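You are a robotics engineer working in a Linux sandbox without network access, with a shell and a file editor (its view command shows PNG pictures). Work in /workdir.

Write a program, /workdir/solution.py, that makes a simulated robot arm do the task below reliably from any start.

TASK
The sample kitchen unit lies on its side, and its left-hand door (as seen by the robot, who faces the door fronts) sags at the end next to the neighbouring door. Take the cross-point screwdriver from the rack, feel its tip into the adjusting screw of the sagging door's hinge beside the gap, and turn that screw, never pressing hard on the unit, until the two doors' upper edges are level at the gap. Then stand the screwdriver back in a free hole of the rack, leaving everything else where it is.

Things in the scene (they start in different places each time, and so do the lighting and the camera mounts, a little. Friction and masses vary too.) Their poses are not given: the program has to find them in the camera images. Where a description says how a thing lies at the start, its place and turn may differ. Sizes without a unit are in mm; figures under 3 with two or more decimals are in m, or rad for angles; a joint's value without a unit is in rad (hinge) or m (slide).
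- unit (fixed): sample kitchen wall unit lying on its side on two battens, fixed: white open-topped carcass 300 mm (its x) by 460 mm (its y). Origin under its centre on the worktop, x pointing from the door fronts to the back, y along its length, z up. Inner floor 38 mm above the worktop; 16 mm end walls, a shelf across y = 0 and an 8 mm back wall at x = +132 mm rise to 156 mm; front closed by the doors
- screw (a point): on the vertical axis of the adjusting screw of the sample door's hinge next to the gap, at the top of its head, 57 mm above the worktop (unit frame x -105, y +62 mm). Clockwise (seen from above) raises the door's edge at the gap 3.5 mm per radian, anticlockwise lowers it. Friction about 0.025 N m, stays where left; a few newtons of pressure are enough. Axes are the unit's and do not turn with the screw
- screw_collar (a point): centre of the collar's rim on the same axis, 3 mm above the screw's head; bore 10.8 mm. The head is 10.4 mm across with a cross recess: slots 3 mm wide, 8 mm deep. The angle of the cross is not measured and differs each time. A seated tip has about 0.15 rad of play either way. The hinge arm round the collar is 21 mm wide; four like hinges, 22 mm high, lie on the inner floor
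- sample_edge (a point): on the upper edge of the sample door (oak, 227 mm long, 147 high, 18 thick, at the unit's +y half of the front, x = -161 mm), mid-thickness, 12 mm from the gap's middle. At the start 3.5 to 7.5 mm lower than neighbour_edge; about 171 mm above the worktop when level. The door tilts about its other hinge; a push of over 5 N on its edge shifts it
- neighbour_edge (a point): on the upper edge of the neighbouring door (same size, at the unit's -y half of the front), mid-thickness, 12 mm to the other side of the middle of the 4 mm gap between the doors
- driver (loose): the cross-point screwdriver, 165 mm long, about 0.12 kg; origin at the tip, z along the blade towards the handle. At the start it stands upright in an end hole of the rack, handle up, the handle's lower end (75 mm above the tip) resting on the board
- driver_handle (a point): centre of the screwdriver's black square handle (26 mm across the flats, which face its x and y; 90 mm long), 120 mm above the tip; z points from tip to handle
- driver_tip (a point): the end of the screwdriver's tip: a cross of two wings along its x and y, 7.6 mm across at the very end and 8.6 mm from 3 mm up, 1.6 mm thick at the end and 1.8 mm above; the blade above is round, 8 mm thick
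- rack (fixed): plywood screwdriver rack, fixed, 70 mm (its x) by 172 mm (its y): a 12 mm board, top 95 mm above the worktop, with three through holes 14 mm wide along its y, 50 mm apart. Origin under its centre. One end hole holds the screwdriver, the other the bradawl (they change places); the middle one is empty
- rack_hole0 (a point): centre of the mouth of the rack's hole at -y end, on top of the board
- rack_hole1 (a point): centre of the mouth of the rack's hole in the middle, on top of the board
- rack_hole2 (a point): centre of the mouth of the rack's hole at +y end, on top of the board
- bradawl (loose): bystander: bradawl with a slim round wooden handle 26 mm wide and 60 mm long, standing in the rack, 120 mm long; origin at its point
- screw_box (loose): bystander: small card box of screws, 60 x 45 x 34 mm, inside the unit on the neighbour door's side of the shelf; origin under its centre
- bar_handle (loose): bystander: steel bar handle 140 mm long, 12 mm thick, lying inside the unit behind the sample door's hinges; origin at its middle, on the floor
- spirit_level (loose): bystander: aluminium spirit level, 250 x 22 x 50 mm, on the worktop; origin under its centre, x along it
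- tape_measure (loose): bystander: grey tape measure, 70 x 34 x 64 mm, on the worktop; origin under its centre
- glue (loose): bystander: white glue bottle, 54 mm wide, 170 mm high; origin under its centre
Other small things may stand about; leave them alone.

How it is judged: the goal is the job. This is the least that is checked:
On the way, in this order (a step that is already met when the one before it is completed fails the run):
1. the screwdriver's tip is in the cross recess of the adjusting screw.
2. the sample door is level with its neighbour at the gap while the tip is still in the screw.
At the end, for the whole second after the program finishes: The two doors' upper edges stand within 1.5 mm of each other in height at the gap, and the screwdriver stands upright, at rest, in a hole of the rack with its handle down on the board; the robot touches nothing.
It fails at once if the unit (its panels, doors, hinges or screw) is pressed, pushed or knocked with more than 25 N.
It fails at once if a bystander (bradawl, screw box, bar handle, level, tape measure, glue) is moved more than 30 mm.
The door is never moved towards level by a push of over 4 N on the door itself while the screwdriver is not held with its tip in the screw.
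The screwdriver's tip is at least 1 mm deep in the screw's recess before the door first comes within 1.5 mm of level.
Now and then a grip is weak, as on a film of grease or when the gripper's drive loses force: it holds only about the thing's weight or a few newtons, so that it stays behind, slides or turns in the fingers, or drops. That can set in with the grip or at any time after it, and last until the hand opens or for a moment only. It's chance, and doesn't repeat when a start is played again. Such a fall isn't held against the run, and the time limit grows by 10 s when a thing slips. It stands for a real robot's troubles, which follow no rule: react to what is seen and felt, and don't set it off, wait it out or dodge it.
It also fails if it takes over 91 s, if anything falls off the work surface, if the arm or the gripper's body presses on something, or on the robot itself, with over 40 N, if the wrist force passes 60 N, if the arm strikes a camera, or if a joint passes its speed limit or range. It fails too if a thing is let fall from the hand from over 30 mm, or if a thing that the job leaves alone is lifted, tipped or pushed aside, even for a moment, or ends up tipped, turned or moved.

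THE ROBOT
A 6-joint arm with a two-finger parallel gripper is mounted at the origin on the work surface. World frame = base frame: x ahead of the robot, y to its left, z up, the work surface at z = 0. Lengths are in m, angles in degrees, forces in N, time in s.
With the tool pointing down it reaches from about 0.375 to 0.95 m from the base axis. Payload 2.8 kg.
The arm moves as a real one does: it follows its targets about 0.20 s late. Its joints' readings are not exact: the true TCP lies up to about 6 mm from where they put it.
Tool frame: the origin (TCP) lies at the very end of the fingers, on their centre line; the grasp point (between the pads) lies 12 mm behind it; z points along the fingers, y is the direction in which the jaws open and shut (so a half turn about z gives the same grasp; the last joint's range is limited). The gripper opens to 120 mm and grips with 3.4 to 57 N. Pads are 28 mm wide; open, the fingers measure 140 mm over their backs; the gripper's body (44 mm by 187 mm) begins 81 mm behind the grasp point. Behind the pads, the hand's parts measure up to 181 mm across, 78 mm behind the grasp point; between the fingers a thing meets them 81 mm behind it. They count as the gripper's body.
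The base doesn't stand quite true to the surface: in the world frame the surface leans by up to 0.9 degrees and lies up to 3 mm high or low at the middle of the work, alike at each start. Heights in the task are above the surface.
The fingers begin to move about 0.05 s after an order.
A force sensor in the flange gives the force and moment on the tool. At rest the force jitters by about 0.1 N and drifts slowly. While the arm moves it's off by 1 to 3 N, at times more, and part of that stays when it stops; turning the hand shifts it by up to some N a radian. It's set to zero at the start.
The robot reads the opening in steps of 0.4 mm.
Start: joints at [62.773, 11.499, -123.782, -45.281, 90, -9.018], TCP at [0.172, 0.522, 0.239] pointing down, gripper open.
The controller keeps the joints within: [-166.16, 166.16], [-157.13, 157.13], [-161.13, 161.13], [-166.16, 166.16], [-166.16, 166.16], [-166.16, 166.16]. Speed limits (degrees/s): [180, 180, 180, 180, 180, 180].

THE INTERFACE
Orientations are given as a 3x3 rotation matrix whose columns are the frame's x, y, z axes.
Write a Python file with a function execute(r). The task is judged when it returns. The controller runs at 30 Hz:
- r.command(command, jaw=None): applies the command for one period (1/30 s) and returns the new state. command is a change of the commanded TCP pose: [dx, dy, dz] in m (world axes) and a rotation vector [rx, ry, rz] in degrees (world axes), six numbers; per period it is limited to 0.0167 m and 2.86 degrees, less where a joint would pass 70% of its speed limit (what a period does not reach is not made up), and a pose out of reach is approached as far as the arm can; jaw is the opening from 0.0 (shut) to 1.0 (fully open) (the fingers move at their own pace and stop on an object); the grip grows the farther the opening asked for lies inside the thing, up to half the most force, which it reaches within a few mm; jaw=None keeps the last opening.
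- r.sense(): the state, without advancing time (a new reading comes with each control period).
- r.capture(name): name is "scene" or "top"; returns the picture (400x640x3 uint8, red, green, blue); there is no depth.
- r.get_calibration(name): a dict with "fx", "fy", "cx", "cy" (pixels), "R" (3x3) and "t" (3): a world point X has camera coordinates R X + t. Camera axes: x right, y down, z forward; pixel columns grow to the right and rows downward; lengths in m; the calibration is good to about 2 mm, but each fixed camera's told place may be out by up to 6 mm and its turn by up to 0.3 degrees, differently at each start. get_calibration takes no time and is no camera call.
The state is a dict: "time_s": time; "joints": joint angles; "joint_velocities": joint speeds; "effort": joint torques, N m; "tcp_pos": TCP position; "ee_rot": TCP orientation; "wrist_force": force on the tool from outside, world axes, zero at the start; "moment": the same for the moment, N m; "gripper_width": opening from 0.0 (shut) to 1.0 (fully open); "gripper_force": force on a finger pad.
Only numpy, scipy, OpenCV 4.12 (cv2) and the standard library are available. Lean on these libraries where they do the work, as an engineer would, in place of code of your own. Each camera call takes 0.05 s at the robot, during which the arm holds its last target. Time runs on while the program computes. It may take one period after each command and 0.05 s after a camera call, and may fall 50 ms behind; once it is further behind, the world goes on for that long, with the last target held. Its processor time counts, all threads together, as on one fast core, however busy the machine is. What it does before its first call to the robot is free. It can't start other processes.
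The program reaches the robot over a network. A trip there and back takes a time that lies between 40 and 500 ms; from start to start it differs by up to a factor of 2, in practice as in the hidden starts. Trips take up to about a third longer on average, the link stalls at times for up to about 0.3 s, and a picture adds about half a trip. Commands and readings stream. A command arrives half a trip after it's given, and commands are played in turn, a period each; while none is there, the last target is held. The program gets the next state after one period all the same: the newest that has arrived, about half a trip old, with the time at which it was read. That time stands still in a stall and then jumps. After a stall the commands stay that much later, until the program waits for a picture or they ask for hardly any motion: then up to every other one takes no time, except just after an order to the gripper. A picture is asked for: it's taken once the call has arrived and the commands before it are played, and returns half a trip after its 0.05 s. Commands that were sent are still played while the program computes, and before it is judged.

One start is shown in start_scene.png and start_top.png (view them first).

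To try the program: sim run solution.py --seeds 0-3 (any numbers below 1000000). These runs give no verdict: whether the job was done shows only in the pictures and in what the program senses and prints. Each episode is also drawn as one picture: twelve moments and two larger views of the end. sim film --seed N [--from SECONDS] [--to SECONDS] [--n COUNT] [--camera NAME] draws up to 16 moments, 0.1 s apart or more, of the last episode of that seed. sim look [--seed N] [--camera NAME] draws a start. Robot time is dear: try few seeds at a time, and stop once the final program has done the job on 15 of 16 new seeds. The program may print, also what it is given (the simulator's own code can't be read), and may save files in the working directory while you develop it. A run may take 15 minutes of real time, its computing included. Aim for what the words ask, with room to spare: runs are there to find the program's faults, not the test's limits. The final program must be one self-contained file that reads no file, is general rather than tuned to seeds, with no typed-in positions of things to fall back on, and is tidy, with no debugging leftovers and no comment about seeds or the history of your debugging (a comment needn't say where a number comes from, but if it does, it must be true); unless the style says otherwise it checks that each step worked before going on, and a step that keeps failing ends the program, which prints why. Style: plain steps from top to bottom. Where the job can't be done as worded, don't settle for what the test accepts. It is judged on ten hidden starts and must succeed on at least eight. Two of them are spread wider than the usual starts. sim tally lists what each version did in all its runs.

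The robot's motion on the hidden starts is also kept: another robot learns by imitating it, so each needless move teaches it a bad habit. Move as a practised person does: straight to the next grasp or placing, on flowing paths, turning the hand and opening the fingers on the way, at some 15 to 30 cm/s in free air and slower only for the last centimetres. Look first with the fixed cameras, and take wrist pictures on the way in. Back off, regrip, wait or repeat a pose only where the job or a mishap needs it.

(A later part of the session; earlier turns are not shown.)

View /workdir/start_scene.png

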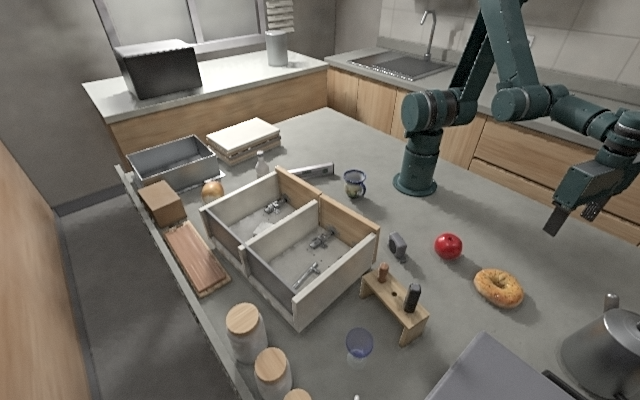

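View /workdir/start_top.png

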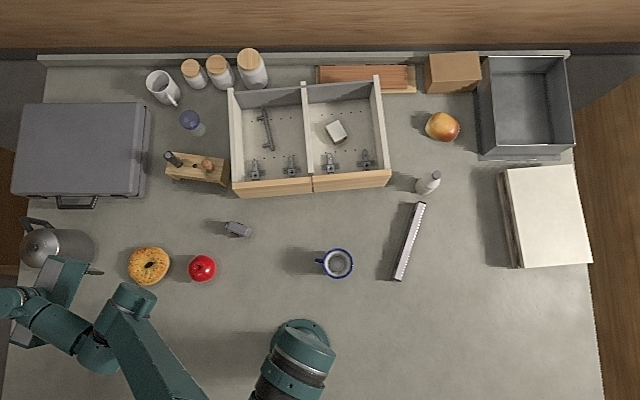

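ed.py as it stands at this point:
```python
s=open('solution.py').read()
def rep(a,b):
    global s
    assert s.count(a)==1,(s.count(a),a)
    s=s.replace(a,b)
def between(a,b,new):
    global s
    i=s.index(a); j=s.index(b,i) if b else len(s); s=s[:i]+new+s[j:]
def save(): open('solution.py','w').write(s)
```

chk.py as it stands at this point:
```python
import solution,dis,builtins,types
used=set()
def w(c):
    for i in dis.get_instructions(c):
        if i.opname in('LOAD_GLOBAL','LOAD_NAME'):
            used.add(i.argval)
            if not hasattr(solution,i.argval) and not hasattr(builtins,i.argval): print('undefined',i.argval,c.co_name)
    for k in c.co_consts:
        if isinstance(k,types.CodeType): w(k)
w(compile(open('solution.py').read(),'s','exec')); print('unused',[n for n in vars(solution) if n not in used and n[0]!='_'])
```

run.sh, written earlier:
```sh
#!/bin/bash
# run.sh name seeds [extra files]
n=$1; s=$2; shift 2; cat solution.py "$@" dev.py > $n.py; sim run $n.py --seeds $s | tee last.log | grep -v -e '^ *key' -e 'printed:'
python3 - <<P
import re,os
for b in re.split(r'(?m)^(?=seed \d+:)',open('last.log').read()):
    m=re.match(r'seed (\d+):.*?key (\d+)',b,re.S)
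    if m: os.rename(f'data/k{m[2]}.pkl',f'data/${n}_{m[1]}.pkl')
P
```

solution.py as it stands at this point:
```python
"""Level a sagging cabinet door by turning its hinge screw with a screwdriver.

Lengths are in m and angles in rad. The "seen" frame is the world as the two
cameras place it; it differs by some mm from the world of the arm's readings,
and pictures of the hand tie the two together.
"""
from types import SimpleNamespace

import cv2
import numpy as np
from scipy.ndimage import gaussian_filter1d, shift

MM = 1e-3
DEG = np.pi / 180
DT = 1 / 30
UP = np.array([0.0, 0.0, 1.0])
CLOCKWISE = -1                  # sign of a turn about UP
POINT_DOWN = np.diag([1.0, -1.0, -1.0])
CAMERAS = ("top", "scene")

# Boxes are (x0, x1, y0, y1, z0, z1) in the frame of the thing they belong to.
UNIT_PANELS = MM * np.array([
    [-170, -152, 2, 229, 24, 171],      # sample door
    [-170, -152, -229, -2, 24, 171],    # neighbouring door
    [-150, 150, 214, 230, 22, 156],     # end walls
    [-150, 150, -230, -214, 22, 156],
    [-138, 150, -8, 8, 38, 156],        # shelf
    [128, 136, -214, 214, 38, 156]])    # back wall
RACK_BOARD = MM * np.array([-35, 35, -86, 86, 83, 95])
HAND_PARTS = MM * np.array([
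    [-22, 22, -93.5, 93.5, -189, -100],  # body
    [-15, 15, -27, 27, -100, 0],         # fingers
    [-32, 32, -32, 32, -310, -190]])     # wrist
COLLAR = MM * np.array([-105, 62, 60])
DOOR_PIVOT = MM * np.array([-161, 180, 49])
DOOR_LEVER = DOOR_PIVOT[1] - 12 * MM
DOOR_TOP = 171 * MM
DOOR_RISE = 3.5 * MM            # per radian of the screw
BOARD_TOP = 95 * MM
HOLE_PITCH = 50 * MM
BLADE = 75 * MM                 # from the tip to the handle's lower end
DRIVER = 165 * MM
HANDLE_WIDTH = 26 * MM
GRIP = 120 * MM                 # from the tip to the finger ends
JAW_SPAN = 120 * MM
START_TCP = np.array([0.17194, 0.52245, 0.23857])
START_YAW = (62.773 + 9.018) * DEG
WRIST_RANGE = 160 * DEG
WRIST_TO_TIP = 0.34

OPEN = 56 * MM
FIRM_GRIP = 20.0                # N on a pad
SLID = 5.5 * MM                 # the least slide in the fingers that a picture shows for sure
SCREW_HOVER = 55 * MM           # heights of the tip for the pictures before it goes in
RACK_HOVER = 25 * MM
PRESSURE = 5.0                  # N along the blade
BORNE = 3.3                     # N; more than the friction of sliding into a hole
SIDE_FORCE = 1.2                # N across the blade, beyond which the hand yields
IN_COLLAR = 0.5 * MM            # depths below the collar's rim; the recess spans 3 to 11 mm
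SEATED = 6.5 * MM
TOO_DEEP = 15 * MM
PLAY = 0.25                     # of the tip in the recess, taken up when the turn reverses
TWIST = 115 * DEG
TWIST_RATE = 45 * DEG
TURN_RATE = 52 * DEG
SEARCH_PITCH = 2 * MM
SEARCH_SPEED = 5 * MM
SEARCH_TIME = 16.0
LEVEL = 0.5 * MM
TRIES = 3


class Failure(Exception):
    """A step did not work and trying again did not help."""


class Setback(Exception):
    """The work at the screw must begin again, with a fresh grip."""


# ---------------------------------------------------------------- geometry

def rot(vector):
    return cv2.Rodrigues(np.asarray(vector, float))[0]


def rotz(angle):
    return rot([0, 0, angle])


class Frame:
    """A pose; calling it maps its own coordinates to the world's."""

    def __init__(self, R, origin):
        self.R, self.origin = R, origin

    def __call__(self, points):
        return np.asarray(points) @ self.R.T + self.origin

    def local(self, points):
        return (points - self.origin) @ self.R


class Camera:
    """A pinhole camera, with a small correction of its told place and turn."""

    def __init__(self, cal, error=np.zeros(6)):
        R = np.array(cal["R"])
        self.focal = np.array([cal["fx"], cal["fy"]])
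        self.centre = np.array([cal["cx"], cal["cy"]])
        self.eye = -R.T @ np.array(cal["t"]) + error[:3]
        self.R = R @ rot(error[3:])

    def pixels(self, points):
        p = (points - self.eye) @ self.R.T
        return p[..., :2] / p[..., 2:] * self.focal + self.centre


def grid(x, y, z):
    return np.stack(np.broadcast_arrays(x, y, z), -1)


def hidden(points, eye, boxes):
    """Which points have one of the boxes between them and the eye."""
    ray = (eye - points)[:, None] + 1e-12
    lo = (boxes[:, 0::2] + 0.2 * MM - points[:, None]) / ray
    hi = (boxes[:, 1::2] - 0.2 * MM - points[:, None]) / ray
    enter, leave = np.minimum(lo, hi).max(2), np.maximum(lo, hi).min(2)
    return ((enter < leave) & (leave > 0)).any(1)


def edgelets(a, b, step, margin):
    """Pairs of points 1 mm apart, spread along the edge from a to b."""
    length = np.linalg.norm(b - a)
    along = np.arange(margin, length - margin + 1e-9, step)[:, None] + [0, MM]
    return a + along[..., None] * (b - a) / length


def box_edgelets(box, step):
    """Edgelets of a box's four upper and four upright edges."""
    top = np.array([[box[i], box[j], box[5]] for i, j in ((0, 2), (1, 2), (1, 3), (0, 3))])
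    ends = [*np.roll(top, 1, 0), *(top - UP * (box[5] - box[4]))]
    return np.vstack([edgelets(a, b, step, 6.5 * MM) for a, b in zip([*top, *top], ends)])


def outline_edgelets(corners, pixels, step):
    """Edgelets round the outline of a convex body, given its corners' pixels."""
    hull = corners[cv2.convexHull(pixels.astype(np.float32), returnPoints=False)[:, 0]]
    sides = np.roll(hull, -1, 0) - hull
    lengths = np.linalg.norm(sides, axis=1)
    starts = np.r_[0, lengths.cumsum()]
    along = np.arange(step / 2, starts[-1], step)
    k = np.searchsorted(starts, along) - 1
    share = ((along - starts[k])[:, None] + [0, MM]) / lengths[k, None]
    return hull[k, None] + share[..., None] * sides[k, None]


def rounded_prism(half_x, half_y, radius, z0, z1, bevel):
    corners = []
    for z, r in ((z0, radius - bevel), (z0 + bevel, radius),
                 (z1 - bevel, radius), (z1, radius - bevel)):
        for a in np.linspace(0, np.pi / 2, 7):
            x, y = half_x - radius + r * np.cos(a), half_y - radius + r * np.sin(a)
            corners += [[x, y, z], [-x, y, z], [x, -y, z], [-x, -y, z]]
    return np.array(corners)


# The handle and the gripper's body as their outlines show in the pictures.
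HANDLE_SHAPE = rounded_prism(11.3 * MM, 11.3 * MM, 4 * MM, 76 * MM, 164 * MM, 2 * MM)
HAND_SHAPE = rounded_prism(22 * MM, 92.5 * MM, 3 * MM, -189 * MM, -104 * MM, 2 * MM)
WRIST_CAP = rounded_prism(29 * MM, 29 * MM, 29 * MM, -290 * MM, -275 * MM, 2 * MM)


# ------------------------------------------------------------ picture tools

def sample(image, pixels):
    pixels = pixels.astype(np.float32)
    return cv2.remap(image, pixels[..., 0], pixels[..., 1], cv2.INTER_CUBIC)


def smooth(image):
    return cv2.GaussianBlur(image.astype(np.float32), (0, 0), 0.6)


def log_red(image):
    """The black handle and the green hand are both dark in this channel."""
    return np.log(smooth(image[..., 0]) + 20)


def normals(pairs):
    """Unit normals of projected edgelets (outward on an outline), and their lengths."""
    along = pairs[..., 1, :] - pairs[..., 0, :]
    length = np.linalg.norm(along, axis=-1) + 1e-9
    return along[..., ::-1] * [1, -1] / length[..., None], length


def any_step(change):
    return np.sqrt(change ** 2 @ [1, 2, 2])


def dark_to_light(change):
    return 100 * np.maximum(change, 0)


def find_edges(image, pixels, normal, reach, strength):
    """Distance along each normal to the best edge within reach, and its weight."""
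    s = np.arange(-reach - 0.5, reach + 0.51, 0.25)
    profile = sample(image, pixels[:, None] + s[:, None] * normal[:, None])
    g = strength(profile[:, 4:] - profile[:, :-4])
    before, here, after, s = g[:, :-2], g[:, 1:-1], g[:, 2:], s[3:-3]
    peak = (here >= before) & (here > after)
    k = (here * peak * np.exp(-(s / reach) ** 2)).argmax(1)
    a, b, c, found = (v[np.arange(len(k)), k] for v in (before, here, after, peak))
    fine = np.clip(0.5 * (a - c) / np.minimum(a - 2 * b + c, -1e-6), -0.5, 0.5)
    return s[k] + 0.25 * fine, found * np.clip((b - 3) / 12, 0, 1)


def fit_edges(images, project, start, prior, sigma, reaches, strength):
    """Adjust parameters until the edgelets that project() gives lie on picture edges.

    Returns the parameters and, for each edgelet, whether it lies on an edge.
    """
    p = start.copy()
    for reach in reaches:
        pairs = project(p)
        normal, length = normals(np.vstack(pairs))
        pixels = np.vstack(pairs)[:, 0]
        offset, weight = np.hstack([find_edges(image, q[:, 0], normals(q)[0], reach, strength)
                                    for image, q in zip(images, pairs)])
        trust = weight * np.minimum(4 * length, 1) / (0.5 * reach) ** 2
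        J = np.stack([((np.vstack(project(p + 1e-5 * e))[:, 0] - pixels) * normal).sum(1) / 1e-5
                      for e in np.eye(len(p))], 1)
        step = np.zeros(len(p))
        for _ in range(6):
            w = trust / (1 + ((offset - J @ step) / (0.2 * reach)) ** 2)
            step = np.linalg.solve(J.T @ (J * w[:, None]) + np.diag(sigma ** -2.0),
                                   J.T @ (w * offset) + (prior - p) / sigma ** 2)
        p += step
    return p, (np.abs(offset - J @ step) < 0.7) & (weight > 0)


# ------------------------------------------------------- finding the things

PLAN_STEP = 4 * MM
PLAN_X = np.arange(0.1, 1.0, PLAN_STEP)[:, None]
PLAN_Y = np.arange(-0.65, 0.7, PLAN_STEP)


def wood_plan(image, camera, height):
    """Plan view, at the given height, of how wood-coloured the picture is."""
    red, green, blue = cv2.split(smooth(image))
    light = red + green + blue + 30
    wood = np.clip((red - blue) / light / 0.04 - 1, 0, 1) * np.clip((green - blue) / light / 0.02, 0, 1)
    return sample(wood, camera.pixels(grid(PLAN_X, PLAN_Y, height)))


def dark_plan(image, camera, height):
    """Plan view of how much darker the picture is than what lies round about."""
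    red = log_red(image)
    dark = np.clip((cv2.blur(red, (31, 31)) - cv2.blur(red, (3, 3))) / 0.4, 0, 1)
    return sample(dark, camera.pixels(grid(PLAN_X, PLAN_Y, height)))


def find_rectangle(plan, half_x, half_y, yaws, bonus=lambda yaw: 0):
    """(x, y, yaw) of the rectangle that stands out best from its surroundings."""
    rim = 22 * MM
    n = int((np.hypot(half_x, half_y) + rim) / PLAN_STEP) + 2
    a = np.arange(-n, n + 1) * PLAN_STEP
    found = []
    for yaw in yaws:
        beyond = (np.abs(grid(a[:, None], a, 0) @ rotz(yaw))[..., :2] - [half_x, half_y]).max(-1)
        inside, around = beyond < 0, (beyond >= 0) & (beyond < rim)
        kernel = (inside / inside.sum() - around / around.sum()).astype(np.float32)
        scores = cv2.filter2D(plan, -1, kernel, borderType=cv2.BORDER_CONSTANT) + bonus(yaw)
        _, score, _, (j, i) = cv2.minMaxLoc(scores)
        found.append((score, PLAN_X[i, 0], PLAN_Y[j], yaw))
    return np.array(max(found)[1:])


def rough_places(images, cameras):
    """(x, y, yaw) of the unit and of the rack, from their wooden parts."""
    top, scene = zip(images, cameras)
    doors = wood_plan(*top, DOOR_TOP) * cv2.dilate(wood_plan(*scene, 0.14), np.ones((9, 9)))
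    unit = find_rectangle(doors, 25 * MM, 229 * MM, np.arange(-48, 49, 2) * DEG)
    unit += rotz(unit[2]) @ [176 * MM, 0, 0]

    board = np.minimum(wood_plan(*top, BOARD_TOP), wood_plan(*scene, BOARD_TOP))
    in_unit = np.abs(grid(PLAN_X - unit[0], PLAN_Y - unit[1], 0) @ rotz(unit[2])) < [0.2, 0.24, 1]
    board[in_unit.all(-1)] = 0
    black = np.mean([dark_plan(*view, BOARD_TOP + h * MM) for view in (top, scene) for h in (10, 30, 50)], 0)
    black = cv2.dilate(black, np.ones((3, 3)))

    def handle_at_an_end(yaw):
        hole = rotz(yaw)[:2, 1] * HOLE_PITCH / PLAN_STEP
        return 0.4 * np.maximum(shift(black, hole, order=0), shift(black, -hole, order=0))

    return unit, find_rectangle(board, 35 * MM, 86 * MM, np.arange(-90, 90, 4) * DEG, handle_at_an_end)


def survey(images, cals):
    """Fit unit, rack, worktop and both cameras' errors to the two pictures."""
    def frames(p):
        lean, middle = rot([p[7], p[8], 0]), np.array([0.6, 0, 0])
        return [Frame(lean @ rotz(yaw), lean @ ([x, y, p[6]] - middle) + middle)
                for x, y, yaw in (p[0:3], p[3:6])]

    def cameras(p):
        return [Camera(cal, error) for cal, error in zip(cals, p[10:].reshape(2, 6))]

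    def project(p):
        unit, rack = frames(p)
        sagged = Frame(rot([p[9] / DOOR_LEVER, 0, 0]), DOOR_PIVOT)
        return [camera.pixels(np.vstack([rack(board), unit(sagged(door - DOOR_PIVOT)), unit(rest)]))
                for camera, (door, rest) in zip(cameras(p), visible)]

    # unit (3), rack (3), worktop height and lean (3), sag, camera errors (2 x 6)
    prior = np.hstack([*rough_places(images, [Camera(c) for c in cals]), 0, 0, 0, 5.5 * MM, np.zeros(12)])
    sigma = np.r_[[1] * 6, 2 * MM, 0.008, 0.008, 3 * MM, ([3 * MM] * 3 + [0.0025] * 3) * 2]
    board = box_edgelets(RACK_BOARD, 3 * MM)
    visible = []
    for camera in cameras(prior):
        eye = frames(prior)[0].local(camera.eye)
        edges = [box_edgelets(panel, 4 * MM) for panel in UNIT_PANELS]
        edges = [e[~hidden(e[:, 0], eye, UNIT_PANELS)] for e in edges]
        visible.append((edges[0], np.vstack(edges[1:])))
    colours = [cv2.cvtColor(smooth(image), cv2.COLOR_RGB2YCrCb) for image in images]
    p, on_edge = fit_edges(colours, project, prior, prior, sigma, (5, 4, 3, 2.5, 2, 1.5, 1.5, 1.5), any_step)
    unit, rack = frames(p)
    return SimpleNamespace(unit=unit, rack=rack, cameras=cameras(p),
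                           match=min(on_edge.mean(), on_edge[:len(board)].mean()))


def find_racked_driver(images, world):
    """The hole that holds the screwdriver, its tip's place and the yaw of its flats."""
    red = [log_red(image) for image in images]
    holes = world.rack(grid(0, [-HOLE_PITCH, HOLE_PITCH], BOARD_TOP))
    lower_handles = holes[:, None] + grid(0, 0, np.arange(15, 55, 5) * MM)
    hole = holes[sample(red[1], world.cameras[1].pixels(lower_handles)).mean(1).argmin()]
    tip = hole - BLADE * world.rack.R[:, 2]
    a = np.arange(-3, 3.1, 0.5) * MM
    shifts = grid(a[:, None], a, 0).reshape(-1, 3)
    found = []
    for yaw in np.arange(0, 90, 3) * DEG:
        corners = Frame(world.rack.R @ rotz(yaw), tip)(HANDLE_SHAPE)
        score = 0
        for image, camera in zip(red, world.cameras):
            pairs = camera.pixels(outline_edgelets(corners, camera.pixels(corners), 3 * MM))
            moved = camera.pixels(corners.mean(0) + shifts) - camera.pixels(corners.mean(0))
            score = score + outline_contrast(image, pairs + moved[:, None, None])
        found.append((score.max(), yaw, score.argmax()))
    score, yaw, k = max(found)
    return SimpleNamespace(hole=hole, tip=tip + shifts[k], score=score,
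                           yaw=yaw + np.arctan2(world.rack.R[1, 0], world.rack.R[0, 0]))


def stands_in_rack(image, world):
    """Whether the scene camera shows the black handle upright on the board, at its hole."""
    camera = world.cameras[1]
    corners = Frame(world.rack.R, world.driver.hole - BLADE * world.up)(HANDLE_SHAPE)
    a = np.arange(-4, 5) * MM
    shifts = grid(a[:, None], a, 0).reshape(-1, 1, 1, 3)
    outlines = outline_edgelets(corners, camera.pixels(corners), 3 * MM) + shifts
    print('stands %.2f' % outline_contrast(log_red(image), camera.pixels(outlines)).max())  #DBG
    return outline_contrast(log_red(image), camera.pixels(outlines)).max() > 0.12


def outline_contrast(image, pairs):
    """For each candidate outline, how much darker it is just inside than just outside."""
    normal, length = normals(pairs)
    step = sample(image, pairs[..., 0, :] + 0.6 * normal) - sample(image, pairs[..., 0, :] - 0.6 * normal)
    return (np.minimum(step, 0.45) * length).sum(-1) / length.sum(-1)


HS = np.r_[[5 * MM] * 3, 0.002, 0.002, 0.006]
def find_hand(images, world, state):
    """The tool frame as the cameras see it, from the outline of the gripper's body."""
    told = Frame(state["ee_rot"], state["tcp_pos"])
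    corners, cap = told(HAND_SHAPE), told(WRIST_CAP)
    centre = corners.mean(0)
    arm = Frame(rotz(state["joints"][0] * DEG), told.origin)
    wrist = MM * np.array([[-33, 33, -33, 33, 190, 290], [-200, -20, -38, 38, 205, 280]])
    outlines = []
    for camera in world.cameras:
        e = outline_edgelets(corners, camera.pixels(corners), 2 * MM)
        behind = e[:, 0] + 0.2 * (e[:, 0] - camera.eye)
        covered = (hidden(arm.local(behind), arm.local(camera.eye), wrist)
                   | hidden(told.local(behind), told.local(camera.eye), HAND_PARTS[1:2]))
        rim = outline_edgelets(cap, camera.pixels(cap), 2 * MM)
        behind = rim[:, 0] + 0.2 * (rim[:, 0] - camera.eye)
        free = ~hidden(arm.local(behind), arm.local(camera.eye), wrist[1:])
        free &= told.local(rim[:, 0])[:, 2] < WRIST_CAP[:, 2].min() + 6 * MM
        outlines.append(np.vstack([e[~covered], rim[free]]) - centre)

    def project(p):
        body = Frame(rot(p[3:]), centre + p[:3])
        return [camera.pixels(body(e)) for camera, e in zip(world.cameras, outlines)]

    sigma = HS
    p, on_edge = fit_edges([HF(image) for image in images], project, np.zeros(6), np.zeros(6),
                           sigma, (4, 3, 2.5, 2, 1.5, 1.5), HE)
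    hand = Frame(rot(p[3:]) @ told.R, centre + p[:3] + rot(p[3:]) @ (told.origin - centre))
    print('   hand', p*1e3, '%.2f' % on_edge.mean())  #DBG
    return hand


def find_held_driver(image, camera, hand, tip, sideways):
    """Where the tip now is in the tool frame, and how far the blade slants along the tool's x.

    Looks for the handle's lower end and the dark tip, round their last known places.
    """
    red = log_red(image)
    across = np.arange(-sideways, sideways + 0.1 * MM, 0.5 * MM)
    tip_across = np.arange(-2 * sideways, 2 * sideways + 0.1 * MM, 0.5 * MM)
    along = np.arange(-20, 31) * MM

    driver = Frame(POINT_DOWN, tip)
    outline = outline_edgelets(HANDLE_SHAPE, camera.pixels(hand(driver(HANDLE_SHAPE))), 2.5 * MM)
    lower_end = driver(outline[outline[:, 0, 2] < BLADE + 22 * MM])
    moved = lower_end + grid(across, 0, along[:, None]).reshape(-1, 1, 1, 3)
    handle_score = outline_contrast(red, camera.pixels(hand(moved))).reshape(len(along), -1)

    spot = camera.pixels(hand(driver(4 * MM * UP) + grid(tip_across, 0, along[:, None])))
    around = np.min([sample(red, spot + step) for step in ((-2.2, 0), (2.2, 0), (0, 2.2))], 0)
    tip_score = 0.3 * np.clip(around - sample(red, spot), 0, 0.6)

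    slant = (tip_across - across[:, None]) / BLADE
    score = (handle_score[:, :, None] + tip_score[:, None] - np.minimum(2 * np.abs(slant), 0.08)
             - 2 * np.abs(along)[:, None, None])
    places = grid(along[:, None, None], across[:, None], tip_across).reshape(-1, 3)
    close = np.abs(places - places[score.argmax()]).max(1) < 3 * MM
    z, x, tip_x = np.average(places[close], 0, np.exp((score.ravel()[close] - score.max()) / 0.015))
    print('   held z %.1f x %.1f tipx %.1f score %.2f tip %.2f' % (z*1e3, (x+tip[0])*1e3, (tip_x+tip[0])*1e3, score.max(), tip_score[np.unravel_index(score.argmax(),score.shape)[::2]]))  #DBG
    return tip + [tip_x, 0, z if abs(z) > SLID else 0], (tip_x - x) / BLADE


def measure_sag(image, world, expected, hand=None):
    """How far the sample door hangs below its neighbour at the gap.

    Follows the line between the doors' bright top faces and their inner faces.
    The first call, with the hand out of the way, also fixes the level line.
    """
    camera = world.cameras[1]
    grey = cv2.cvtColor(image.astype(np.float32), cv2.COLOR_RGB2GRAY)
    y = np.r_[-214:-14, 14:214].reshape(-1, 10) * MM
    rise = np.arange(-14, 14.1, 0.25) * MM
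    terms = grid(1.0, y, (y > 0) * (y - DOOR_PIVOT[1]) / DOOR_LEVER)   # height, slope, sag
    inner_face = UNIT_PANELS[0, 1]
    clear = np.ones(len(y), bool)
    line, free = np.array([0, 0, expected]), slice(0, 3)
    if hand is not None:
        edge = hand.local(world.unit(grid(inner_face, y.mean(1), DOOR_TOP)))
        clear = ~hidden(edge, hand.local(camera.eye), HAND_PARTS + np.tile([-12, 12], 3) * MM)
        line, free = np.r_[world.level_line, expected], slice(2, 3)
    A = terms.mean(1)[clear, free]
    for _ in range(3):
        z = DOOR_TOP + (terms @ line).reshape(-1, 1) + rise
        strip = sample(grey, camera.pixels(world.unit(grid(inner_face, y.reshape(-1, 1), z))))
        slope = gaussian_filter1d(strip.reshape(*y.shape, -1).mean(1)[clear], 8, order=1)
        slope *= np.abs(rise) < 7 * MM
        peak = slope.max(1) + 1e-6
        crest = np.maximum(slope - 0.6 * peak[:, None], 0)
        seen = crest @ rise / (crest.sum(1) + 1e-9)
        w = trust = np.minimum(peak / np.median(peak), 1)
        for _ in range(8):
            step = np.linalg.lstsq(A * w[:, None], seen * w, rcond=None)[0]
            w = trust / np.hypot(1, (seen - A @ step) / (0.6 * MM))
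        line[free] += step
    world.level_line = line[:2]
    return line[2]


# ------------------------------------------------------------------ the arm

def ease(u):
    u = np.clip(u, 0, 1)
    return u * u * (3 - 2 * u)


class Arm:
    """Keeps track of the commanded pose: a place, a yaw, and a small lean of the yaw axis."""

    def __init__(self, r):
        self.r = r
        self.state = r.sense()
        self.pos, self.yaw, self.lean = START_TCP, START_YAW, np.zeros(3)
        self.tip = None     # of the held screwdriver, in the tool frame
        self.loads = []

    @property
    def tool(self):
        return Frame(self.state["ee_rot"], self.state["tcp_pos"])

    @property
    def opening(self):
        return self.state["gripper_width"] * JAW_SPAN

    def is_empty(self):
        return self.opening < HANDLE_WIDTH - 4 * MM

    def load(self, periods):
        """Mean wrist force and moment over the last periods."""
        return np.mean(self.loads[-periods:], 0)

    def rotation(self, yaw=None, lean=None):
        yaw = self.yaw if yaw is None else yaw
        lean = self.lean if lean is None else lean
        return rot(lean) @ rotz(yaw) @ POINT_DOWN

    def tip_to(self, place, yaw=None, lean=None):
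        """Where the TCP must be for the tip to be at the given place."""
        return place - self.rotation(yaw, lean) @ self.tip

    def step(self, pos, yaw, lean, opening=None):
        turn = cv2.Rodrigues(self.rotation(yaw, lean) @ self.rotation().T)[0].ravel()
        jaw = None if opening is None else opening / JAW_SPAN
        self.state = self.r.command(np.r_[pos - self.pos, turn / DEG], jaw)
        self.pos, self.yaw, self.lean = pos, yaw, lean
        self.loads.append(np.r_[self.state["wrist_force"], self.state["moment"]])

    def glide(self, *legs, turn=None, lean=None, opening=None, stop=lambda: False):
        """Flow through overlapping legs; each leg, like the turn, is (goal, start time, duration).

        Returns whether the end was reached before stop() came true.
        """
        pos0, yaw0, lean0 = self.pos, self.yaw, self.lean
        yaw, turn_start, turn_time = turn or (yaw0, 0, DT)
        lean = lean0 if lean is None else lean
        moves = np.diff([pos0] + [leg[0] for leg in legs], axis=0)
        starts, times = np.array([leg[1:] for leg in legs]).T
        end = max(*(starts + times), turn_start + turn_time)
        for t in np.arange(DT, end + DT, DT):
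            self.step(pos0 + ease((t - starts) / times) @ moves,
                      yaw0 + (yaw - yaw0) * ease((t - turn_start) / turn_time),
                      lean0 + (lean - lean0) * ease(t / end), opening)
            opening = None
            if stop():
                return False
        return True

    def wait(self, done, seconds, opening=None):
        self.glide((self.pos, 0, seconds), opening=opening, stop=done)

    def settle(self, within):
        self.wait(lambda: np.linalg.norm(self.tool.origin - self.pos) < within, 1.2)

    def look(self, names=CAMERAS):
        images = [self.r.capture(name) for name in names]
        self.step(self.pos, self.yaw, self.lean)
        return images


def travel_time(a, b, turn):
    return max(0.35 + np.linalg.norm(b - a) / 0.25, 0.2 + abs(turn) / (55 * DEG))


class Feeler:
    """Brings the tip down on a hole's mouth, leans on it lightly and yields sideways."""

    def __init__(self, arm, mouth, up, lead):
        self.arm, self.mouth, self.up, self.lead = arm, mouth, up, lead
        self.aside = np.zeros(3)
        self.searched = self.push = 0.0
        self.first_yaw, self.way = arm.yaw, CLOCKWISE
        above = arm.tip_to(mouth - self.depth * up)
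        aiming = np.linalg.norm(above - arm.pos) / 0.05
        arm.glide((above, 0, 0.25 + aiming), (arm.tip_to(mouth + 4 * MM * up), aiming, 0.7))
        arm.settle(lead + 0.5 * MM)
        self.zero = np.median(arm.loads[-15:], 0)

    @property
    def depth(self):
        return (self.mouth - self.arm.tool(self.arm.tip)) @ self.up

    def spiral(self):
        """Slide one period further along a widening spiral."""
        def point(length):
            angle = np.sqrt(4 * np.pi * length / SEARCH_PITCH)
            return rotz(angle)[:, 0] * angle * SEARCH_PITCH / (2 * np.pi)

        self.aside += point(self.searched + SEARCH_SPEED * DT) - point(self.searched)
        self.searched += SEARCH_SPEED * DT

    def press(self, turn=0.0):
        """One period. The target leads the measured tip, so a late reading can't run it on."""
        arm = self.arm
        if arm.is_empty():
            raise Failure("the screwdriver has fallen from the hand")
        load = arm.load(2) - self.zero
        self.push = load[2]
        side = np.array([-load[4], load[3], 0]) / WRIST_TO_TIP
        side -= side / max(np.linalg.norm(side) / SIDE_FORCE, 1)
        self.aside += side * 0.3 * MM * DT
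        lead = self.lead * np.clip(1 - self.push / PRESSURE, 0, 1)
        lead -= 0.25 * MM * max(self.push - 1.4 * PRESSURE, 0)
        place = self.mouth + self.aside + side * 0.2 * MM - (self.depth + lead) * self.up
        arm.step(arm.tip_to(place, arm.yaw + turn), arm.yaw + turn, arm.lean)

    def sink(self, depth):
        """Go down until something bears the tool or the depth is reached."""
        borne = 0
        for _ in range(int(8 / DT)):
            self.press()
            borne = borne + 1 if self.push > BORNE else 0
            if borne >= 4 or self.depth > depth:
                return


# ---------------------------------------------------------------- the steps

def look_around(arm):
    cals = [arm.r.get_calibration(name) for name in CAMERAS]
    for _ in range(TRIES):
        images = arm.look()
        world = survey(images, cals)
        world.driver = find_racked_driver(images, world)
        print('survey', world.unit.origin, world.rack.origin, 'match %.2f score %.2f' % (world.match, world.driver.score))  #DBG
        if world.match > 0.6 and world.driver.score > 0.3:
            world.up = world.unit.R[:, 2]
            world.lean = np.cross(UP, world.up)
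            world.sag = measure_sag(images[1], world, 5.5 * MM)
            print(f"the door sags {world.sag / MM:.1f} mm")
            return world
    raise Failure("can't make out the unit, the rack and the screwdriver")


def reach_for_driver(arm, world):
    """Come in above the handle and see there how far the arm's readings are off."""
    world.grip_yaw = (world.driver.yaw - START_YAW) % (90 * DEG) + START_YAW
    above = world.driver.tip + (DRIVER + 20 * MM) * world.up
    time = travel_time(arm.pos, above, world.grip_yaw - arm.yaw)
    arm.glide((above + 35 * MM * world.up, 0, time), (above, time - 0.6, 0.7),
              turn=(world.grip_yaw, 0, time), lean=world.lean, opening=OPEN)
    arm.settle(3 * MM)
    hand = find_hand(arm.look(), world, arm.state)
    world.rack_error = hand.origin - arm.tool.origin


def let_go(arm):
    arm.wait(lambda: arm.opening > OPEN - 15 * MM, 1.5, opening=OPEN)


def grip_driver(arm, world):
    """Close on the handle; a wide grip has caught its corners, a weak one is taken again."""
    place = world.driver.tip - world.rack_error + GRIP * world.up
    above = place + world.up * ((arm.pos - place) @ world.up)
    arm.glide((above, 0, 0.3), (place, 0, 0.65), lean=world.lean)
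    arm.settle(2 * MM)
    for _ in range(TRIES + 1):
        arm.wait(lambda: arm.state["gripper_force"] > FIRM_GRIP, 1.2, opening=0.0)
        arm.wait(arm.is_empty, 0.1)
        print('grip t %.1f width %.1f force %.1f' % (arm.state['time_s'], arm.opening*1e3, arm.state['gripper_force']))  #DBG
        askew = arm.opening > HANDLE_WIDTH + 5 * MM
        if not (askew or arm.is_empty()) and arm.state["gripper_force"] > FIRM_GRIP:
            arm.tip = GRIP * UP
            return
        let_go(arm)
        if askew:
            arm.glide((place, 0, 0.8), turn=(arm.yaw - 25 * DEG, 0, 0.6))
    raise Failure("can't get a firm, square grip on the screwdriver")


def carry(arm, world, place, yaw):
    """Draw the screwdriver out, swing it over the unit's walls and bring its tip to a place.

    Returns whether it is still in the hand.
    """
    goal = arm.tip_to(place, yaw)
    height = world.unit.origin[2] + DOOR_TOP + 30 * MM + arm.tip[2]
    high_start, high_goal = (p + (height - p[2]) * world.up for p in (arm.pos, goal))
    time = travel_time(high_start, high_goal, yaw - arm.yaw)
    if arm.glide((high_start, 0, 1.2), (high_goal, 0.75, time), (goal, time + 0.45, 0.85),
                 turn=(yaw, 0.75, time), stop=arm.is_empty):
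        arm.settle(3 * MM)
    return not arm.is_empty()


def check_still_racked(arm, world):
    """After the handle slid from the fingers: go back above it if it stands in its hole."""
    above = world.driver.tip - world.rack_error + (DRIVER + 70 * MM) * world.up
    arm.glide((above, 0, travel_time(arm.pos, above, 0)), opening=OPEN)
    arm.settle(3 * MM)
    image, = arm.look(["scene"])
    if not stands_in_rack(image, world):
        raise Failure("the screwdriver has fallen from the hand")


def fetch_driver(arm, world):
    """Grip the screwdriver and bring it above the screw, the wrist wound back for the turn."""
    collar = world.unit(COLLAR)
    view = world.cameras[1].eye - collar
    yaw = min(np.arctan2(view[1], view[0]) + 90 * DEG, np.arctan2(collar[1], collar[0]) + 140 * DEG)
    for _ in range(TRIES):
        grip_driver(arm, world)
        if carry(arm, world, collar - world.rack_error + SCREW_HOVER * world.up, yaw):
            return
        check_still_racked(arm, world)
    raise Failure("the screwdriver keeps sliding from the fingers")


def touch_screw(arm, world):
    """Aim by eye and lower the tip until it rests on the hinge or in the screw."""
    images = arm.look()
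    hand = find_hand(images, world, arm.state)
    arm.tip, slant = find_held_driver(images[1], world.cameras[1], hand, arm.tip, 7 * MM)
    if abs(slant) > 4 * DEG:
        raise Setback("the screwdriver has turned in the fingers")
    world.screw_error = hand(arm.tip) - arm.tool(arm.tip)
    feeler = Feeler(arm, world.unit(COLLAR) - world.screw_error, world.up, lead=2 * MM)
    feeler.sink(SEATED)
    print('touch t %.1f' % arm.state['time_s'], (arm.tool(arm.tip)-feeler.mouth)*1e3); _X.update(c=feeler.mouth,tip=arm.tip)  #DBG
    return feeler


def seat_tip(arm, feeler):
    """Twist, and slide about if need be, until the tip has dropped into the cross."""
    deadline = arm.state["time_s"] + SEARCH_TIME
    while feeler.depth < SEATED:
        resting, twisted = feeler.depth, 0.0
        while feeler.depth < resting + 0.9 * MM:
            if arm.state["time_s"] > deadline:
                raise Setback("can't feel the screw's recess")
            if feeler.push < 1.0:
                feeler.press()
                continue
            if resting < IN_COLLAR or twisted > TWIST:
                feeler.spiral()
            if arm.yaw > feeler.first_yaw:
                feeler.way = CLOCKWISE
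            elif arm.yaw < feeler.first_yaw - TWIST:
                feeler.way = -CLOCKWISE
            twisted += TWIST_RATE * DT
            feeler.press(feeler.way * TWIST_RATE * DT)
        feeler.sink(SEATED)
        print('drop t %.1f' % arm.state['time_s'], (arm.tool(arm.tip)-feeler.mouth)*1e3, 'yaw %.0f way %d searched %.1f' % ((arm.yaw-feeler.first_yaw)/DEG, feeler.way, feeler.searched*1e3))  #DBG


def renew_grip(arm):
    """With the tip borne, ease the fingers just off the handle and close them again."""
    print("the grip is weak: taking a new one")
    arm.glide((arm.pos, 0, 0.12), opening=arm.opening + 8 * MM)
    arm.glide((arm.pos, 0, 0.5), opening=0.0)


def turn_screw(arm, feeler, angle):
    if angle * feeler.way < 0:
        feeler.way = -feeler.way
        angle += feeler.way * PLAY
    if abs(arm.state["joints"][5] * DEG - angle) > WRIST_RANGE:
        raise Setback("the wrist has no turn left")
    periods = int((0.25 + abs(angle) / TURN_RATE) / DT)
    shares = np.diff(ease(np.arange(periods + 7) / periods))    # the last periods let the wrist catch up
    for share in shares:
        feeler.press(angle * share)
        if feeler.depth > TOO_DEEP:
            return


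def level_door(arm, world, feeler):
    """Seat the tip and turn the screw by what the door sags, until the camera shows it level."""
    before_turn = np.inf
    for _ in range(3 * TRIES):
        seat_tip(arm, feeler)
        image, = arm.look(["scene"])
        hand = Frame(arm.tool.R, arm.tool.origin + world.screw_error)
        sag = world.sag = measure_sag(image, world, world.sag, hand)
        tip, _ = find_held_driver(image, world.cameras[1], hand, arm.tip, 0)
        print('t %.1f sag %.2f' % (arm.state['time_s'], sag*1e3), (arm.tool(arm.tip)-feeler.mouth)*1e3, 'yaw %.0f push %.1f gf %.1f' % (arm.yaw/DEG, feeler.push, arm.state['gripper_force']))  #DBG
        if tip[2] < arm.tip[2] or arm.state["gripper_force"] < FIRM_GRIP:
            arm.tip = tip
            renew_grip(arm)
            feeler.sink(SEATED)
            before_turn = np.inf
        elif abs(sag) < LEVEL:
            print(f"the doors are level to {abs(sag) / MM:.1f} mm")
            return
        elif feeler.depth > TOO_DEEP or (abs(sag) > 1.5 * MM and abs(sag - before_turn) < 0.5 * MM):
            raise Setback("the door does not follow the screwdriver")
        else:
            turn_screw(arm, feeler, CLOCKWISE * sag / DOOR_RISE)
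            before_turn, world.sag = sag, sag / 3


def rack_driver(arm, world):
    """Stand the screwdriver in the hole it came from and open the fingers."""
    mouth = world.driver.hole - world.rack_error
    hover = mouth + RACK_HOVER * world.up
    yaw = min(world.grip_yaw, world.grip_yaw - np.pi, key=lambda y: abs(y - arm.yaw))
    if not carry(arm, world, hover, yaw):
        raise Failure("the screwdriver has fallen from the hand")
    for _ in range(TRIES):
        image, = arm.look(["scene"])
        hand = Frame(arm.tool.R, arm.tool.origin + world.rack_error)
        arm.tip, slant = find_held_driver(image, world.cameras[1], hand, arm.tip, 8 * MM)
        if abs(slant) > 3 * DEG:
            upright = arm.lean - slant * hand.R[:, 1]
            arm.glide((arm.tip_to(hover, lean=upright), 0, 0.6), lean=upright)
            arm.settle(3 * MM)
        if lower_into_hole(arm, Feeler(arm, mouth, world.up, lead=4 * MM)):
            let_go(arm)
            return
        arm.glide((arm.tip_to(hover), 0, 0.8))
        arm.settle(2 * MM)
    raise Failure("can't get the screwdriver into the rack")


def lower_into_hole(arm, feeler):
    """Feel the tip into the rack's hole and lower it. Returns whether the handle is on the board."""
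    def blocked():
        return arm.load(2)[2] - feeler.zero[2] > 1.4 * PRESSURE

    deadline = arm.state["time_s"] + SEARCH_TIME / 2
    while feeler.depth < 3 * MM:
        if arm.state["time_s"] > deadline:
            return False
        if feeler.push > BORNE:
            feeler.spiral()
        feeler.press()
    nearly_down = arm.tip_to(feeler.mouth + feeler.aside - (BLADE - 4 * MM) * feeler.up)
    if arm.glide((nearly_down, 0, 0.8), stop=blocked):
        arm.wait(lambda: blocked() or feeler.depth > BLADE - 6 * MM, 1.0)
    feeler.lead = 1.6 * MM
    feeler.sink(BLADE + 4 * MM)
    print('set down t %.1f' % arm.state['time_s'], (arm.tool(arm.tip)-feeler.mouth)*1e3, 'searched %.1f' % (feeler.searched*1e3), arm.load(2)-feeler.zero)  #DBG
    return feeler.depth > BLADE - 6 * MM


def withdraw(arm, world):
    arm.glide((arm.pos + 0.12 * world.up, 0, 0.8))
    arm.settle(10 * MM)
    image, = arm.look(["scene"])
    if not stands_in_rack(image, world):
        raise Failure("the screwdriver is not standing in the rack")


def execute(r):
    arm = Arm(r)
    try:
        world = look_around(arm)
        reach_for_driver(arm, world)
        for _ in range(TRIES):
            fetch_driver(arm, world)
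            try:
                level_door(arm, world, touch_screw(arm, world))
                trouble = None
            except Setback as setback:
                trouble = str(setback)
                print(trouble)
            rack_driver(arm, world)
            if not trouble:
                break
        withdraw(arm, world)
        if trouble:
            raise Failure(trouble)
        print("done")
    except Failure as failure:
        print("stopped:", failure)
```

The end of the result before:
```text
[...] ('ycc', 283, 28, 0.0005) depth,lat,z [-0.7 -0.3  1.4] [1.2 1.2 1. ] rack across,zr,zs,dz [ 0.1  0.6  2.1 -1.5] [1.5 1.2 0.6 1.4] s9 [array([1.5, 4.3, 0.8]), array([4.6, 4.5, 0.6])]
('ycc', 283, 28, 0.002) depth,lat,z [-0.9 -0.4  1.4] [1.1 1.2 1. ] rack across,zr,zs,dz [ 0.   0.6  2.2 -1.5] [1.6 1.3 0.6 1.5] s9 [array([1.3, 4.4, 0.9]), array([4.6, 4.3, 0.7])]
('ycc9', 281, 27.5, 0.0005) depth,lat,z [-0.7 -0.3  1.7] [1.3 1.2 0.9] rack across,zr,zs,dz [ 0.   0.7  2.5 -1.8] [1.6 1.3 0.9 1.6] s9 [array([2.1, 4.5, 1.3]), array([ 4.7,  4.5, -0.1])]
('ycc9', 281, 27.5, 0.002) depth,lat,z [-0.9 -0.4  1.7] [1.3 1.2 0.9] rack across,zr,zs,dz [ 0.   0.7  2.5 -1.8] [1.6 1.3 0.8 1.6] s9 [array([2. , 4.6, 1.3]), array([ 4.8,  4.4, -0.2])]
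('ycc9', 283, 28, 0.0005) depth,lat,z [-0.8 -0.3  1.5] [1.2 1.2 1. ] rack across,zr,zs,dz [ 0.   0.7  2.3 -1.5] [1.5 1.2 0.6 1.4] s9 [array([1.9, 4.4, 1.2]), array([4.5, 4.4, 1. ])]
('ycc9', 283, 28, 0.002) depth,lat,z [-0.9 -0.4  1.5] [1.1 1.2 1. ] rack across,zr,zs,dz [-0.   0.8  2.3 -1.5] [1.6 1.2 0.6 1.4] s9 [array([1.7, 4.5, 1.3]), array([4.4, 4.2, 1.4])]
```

```bash
cd /workdir; python3 - <<'E'
from ed import *
between("HS = ","def find_held_driver",'''def reading_error(images, world, state):
    """How far, horizontally, the cameras see the hand from where the arm's readings put it.

    The height is left out: its error is about the same at the rack and at the
    screw, so taking the screwdriver from its known height cancels it.
    """
    tool = Frame(state["ee_rot"], state["tcp_pos"])
    arm = Frame(rotz(state["joints"][0] * DEG), tool.origin)

    def free_outline(shape, camera, links):
        """The part of a shape's outline with neither fingers nor arm before or behind it."""
        e = outline_edgelets(tool(shape), camera.pixels(tool(shape)), 2 * MM)
        behind = e[:, 0] + 0.2 * (e[:, 0] - camera.eye)
        covered = (hidden(arm.local(behind), arm.local(camera.eye), links)
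                   | hidden(tool.local(behind), tool.local(camera.eye), HAND_PARTS[1:2]))
        return e[~covered] - tool.origin

    def project(p):
        seen = Frame(rotz(p[3]), tool.origin + p[:3])
        return [camera.pixels(seen(e)) for camera, e in zip(world.cameras, outlines)]

    outlines = []
    for camera in world.cameras:
        cap = free_outline(WRIST_CAP, camera, WRIST_LINKS[1:])
        rim = cap[cap[:, 0, 2] > -WRIST_CAP[:, 2].min() - 6 * MM]
        outlines.append(np.vstack([free_outline(HAND_SHAPE, camera, WRIST_LINKS), rim]))
    p, on_edge = fit_edges(images, project, np.zeros(4), np.array([4 * MM, 4 * MM, 1.5 * MM, 0.004]))
    print('   hand', p*1e3, '%.2f' % on_edge.mean())  #DBG
    return np.array([p[0], p[1], 0])


''')
between("def any_step","def find_edges","")
rep("normal, reach, strength):","normal, reach):")
rep("g = strength(profile[:, 4:] - profile[:, :-4])","g = np.sqrt((profile[:, 4:] - profile[:, :-4]) ** 2 @ [1, 3, 2])")
rep("def fit_edges(images, project, start, prior, sigma, reaches, strength):","def fit_edges(images, project, prior, sigma):")
rep("    p = start.copy()\n    for reach in reaches:","    images = [cv2.cvtColor(smooth(image), cv2.COLOR_RGB2YCrCb) for image in images]\n    p = prior.copy()\n    for reach in (5, 4, 3, 2.5, 2, 1.5, 1.5, 1.5):")
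rep("normals(q)[0], reach, strength)","normals(q)[0], reach)")
between("    colours = [","    unit, rack = frames(p)\n    return Simple","    p, on_edge = fit_edges(images, project, prior, sigma)\n")
rep("# The handle and the gripper's body as","# The handle, the gripper's body and the cap on the wrist, as")
rep("3 * MM, -189 * MM, -104 * MM","3 * MM, -190.5 * MM, -105.5 * MM")
rep("rounded_prism(29 * MM, 29 * MM, 29 * MM, -290 * MM, -275 * MM","rounded_prism(28 * MM, 28 * MM, 28 * MM, -284 * MM, -269 * MM")
rep("COLLAR = MM * np.array([-105","WRIST_LINKS = MM * np.array([            # from the TCP, x away from the base, z up\n    [-33, 33, -33, 33, 191, 290],\n    [-200, -20, -38, 38, 205, 280]])\nCOLLAR = MM * np.array([-105")
rep('''        turn = cv2.Rodrigues(self''','''        pos = self.pos + (pos - self.pos) / max(np.linalg.norm(pos - self.pos) / LONGEST_STEP, 1)
        turn = cv2.Rodrigues(self''')
rep("WRIST_RANGE =","LONGEST_STEP = 15 * MM          # the controller would cut a much longer one short\nWRIST_RANGE =")
rep("IN_COLLAR = 0.5 * MM ","IN_COLLAR = 1.8 * MM "); rep("SEATED = 6.5","SEATED = 7.5"); rep("PLAY = 0.25","PLAY = 0.15"); rep("LEVEL = 0.5","LEVEL = 0.6")
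between("        above = arm.tip_to(mouth - self.depth","    @property\n    def depth",'''        self.zero = np.median(arm.loads[-15:], 0)
        above = arm.tip_to(mouth - self.depth * up)
        aiming = np.linalg.norm(above - arm.pos) / 0.05
        self.hurry((above, 0, 0.25 + aiming), (arm.tip_to(mouth + 4 * MM * up), aiming, 0.7))
        if not self.is_blocked():
            self.zero = np.median(arm.loads[-15:], 0)

    def is_blocked(self):
        return self.arm.load(2)[2] - self.zero[2] > PRESSURE

    def hurry(self, *legs):
        """Glide down through what should be free air, and stop early if it is not."""
        arm = self.arm
        if arm.glide(*legs, stop=self.is_blocked):
            arm.wait(lambda: self.is_blocked() or arm.tool.origin[2] - arm.pos[2] < self.lead + 0.5 * MM, 1.2)

''')
between("    images = arm.look()\n    hand = find_hand","    feeler = Feeler(arm, world.unit",'''    images = arm.look()
    world.screw_error = reading_error(images, world, arm.state)
    tip, slant = find_held_driver(images[1], world.cameras[1], arm.seen(world.screw_error), arm.tip, 7 * MM)
    arm.tip = np.array([tip[0], 0, max(tip[2], GRIP)])    # hanging free, it can only have slid down
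    if abs(slant) > SLANTED:
        raise Setback("the screwdriver has turned in the fingers")
''')
rep("SCREW_HOVER =","SLANTED = 4.5 * DEG             # likewise the least turn between the pads\nSCREW_HOVER =")
rep('''    hand = find_hand(arm.look(), world, arm.state)
    world.rack_error = hand.origin - arm.tool.origin
''','''    world.rack_error = reading_error(arm.look(), world, arm.state)
''')
rep('''    def is_empty(self):''','''    def seen(self, error):
        """The tool frame as the cameras see it."""
        return Frame(self.tool.R, self.tool.origin + error)

    def is_empty(self):''')
rep("    world.grip_yaw = (world.driver.yaw - START_YAW) % (90 * DEG) + START_YAW\n","    least = min(60 * DEG, bearing(world.driver.tip) + 50 * DEG)\n    yaw = least + (world.driver.yaw - least) % (90 * DEG)\n")
rep("above, world.grip_yaw - arm.yaw","above, yaw - arm.yaw"); rep("turn=(world.grip_yaw, 0","turn=(yaw, 0")
rep("class Frame:","def bearing(vector):\n    return np.arctan2(vector[1], vector[0])\n\n\nclass Frame:")
rep("np.arctan2(world.rack.R[1, 0], world.rack.R[0, 0])","bearing(world.rack.R[:, 0])")
between("    view = world.cameras[1].eye - collar","    for _ in range(TRIES):\n        grip","    yaw = min(bearing(world.cameras[1].eye - collar) + 90 * DEG, bearing(collar) + 140 * DEG)\n")
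between("        hand = Frame(arm.tool.R, arm.tool.origin + world.screw_error)","def rack_driver",'''        hand = arm.seen(world.screw_error)
        sag = world.sag = measure_sag(image, world, world.sag, hand)
        print('t %.1f sag %.2f' % (arm.state['time_s'], sag*1e3), (arm.tool(arm.tip)-feeler.mouth)*1e3, 'yaw %.0f push %.1f gf %.1f' % (arm.yaw/DEG, feeler.push, arm.state['gripper_force']))  #DBG
        unmoved = abs(sag) > 1.5 * MM and abs(sag - before_turn) < 0.7 * MM
        before_turn = np.inf
        if unmoved or feeler.depth > TOO_DEEP:
            tip, _ = find_held_driver(image, world.cameras[1], hand, arm.tip, 0)
            if tip[2] < arm.tip[2]:
                arm.tip = tip
            elif unmoved:
                raise Setback("the door does not follow the screwdriver")
            else:
                arm.tip = arm.tip - (feeler.depth - RECESS_BOTTOM) * UP
            renew_grip(arm, feeler)
        elif arm.state["gripper_force"] < FIRM_GRIP:
            renew_grip(arm, feeler)
        elif abs(sag) < LEVEL:
            print(f"the doors are level to {abs(sag) / MM:.1f} mm")
            return
        else:
            turn_screw(arm, feeler, CLOCKWISE * sag / DOOR_RISE)
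            before_turn, world.sag = sag, sag / 3
    raise Setback("the door won't come level")


''')
rep("TOO_DEEP = ","RECESS_BOTTOM = 11 * MM\nTOO_DEEP = ")
rep("; the recess spans 3 to 11 mm","; the screw's head is at 3 mm")
rep("def renew_grip(arm):","def renew_grip(arm, feeler):")
rep("    arm.glide((arm.pos, 0, 0.5), opening=0.0)\n","    arm.glide((arm.pos, 0, 0.5), opening=0.0)\n    feeler.sink(SEATED)\n")
rep("    yaw = min(world.grip_yaw, world.grip_yaw - np.pi, key=lambda y: abs(y - arm.yaw))\n","""    view = bearing(world.cameras[1].eye - mouth)
    facing = view + np.copysign(90 * DEG, arm.yaw - view)   # the camera then sees a shift along the pads
    yaw = np.clip(arm.yaw, facing - 25 * DEG, facing + 25 * DEG)
""")
rep("Frame(arm.tool.R, arm.tool.origin + world.rack_error)","arm.seen(world.rack_error)")
rep("if abs(slant) > 3 * DEG:\n            upright = arm.lean","if abs(slant) > SLANTED:\n            upright = world.lean")
rep('''    def blocked():
        return arm.load(2)[2] - feeler.zero[2] > 1.4 * PRESSURE

''','')
between("    nearly_down =","    print('set down",'''    feeler.lead = 1.8 * MM
    feeler.hurry((arm.tip_to(feeler.mouth + feeler.aside - (BLADE - 4 * MM) * feeler.up), 0, 0.8))
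    feeler.sink(BLADE + 12 * MM)
''')
rep("return feeler.depth > BLADE - 6 * MM","return feeler.depth > BLADE - 12 * MM")
rep("range(int(8 / DT))","range(int(15 / DT))")
save()
E
python3 chk.py; cat > t17.py <<'E'
from solution import *; import pickle,sys
np.set_printoptions(precision=1,suppress=True,linewidth=220)
for f in sys.argv[1:]:
  d=pickle.load(open(f,'rb')); q=d['pics'][0]; im=lambda q:[q['top'],q['scene']]; w=survey(im(q),d['cals']); w.driver=find_racked_driver(im(q),w); w.up=w.unit.R[:,2]; q=d['pics'][2]; print(f,'%.2f'%w.match)
  e=reading_error(im(q),w,q['s']); find_held_driver(q['scene'],w.cameras[1],Frame(q['s']['ee_rot'],q['s']['tcp_pos']+e),GRIP*UP,.007); stands_in_rack(q['scene'],w)
E
python3 t17.py keep/a_*.pkl | paste - - - -; ./run.sh v 9;  cp data/v_9.pkl keep/b_9.pkl
```

```text
undefined _X touch_screw
unused ['execute']
keep/a_1.pkl 0.92	   hand [1.7 4.3 0.6 1.2] 0.88	   held z -0.2 x -1.4 tipx -1.5 score 0.43 tip 0.08	stands 0.04
keep/a_10.pkl 0.87	   hand [ 3.4  2.4  1.9 -0.1] 0.92	   held z -1.1 x -1.5 tipx -1.8 score 0.32 tip 0.08	stands 0.04
keep/a_11.pkl 0.90	   hand [ 0.4 -0.6  1.7  1.5] 0.85	   held z -2.4 x 0.6 tipx 0.9 score 0.42 tip 0.05	stands 0.04
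keep/a_12.pkl 0.80	   hand [ 2.5  2.1 -0.   0.9] 0.86	   held z 3.7 x -2.8 tipx -2.9 score 0.22 tip 0.10	stands 0.03
keep/a_2.pkl 0.92	   hand [4.4 3.  0.2 0.5] 0.86	   held z -2.0 x -2.4 tipx -2.6 score 0.41 tip 0.07	stands 0.07
keep/a_3.pkl 0.91	   hand [4.5 1.8 0.7 3.9] 0.81	   held z -1.5 x -1.7 tipx -1.7 score 0.34 tip 0.02	stands 0.06
keep/a_4.pkl 0.91	   hand [1.4 2.5 1.1 1.3] 0.95	   held z -2.0 x -1.3 tipx -1.9 score 0.32 tip 0.06	stands 0.03
keep/a_5.pkl 0.84	   hand [4.2 1.5 0.5 3.7] 0.81	   held z -1.5 x 2.0 tipx 2.0 score 0.41 tip 0.06	stands 0.04
keep/a_6.pkl 0.90	   hand [4.8 2.3 1.  2.7] 0.78	   held z -6.7 x 0.6 tipx 1.0 score 0.45 tip 0.08	stands 0.03
keep/a_7.pkl 0.89	   hand [1.  1.2 0.6 1.7] 0.85	   held z -3.3 x -2.0 tipx -2.0 score 0.46 tip 0.12	stands 0.05
keep/a_8.pkl 0.91	   hand [ 4.3 -0.   1.5  1.1] 0.93	   held z -1.3 x 2.4 tipx 2.2 score 0.37 tip 0.06	stands 0.02
keep/a_9.pkl 0.92	   hand [ 4.5  4.4 -0.5  4.5] 0.79	   held z -0.5 x -0.3 tipx -0.3 score 0.34 tip 0.00	stands 0.04
seed 9: ran (28.26 s, 0.88 s of it while the program computed)
  peaks (forces smoothed over 0.04 s; joint_speed as a share of its limit): {'wrist_N': 14.37, 'joint_speed': 0.37}
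    survey [ 0.67 -0.07 -0.  ] [ 0.6   0.29 -0.  ] match 0.92 score 0.69
    the door sags 5.6 mm
       hand [ 1.79  4.39  0.05 -3.05] 0.88
    grip t 5.7 width 26.2 force 28.2
       hand [3.99 4.12 1.14 2.32] 0.83
       held z -0.7 x -1.7 tipx -1.7 score 0.35 tip 0.00
    touch t 12.3 [ 1.12 -0.39 -1.47]
    drop t 14.0 [-1.39 -0.41 -7.6 ] yaw -54 way -1 searched 6.0
    t 14.3 sag 5.56 [ 0.46 -0.66 -9.07] yaw 83 push 0.6 gf 28.8
    t 16.7 sag 0.65 [ 0.03 -0.46 -8.94] yaw -8 push 4.8 gf 28.5
    t 17.6 sag -0.53 [-0.17 -0.78 -9.03] yaw -19 push 7.2 gf 28.5
    the doors are level to 0.5 mm
       held z 3.1 x -1.3 tipx -1.7 score 0.53 tip 0.13
    set down t 25.3 [ -0.47   0.37 -74.3 ] searched 0.0 [-7.19 -2.63  9.62 -0.77  1.76  0.  ]
    stands 0.30
    done
seed 9 drawn, picture: /workdir/pics/film_39_9.png
1 run
```

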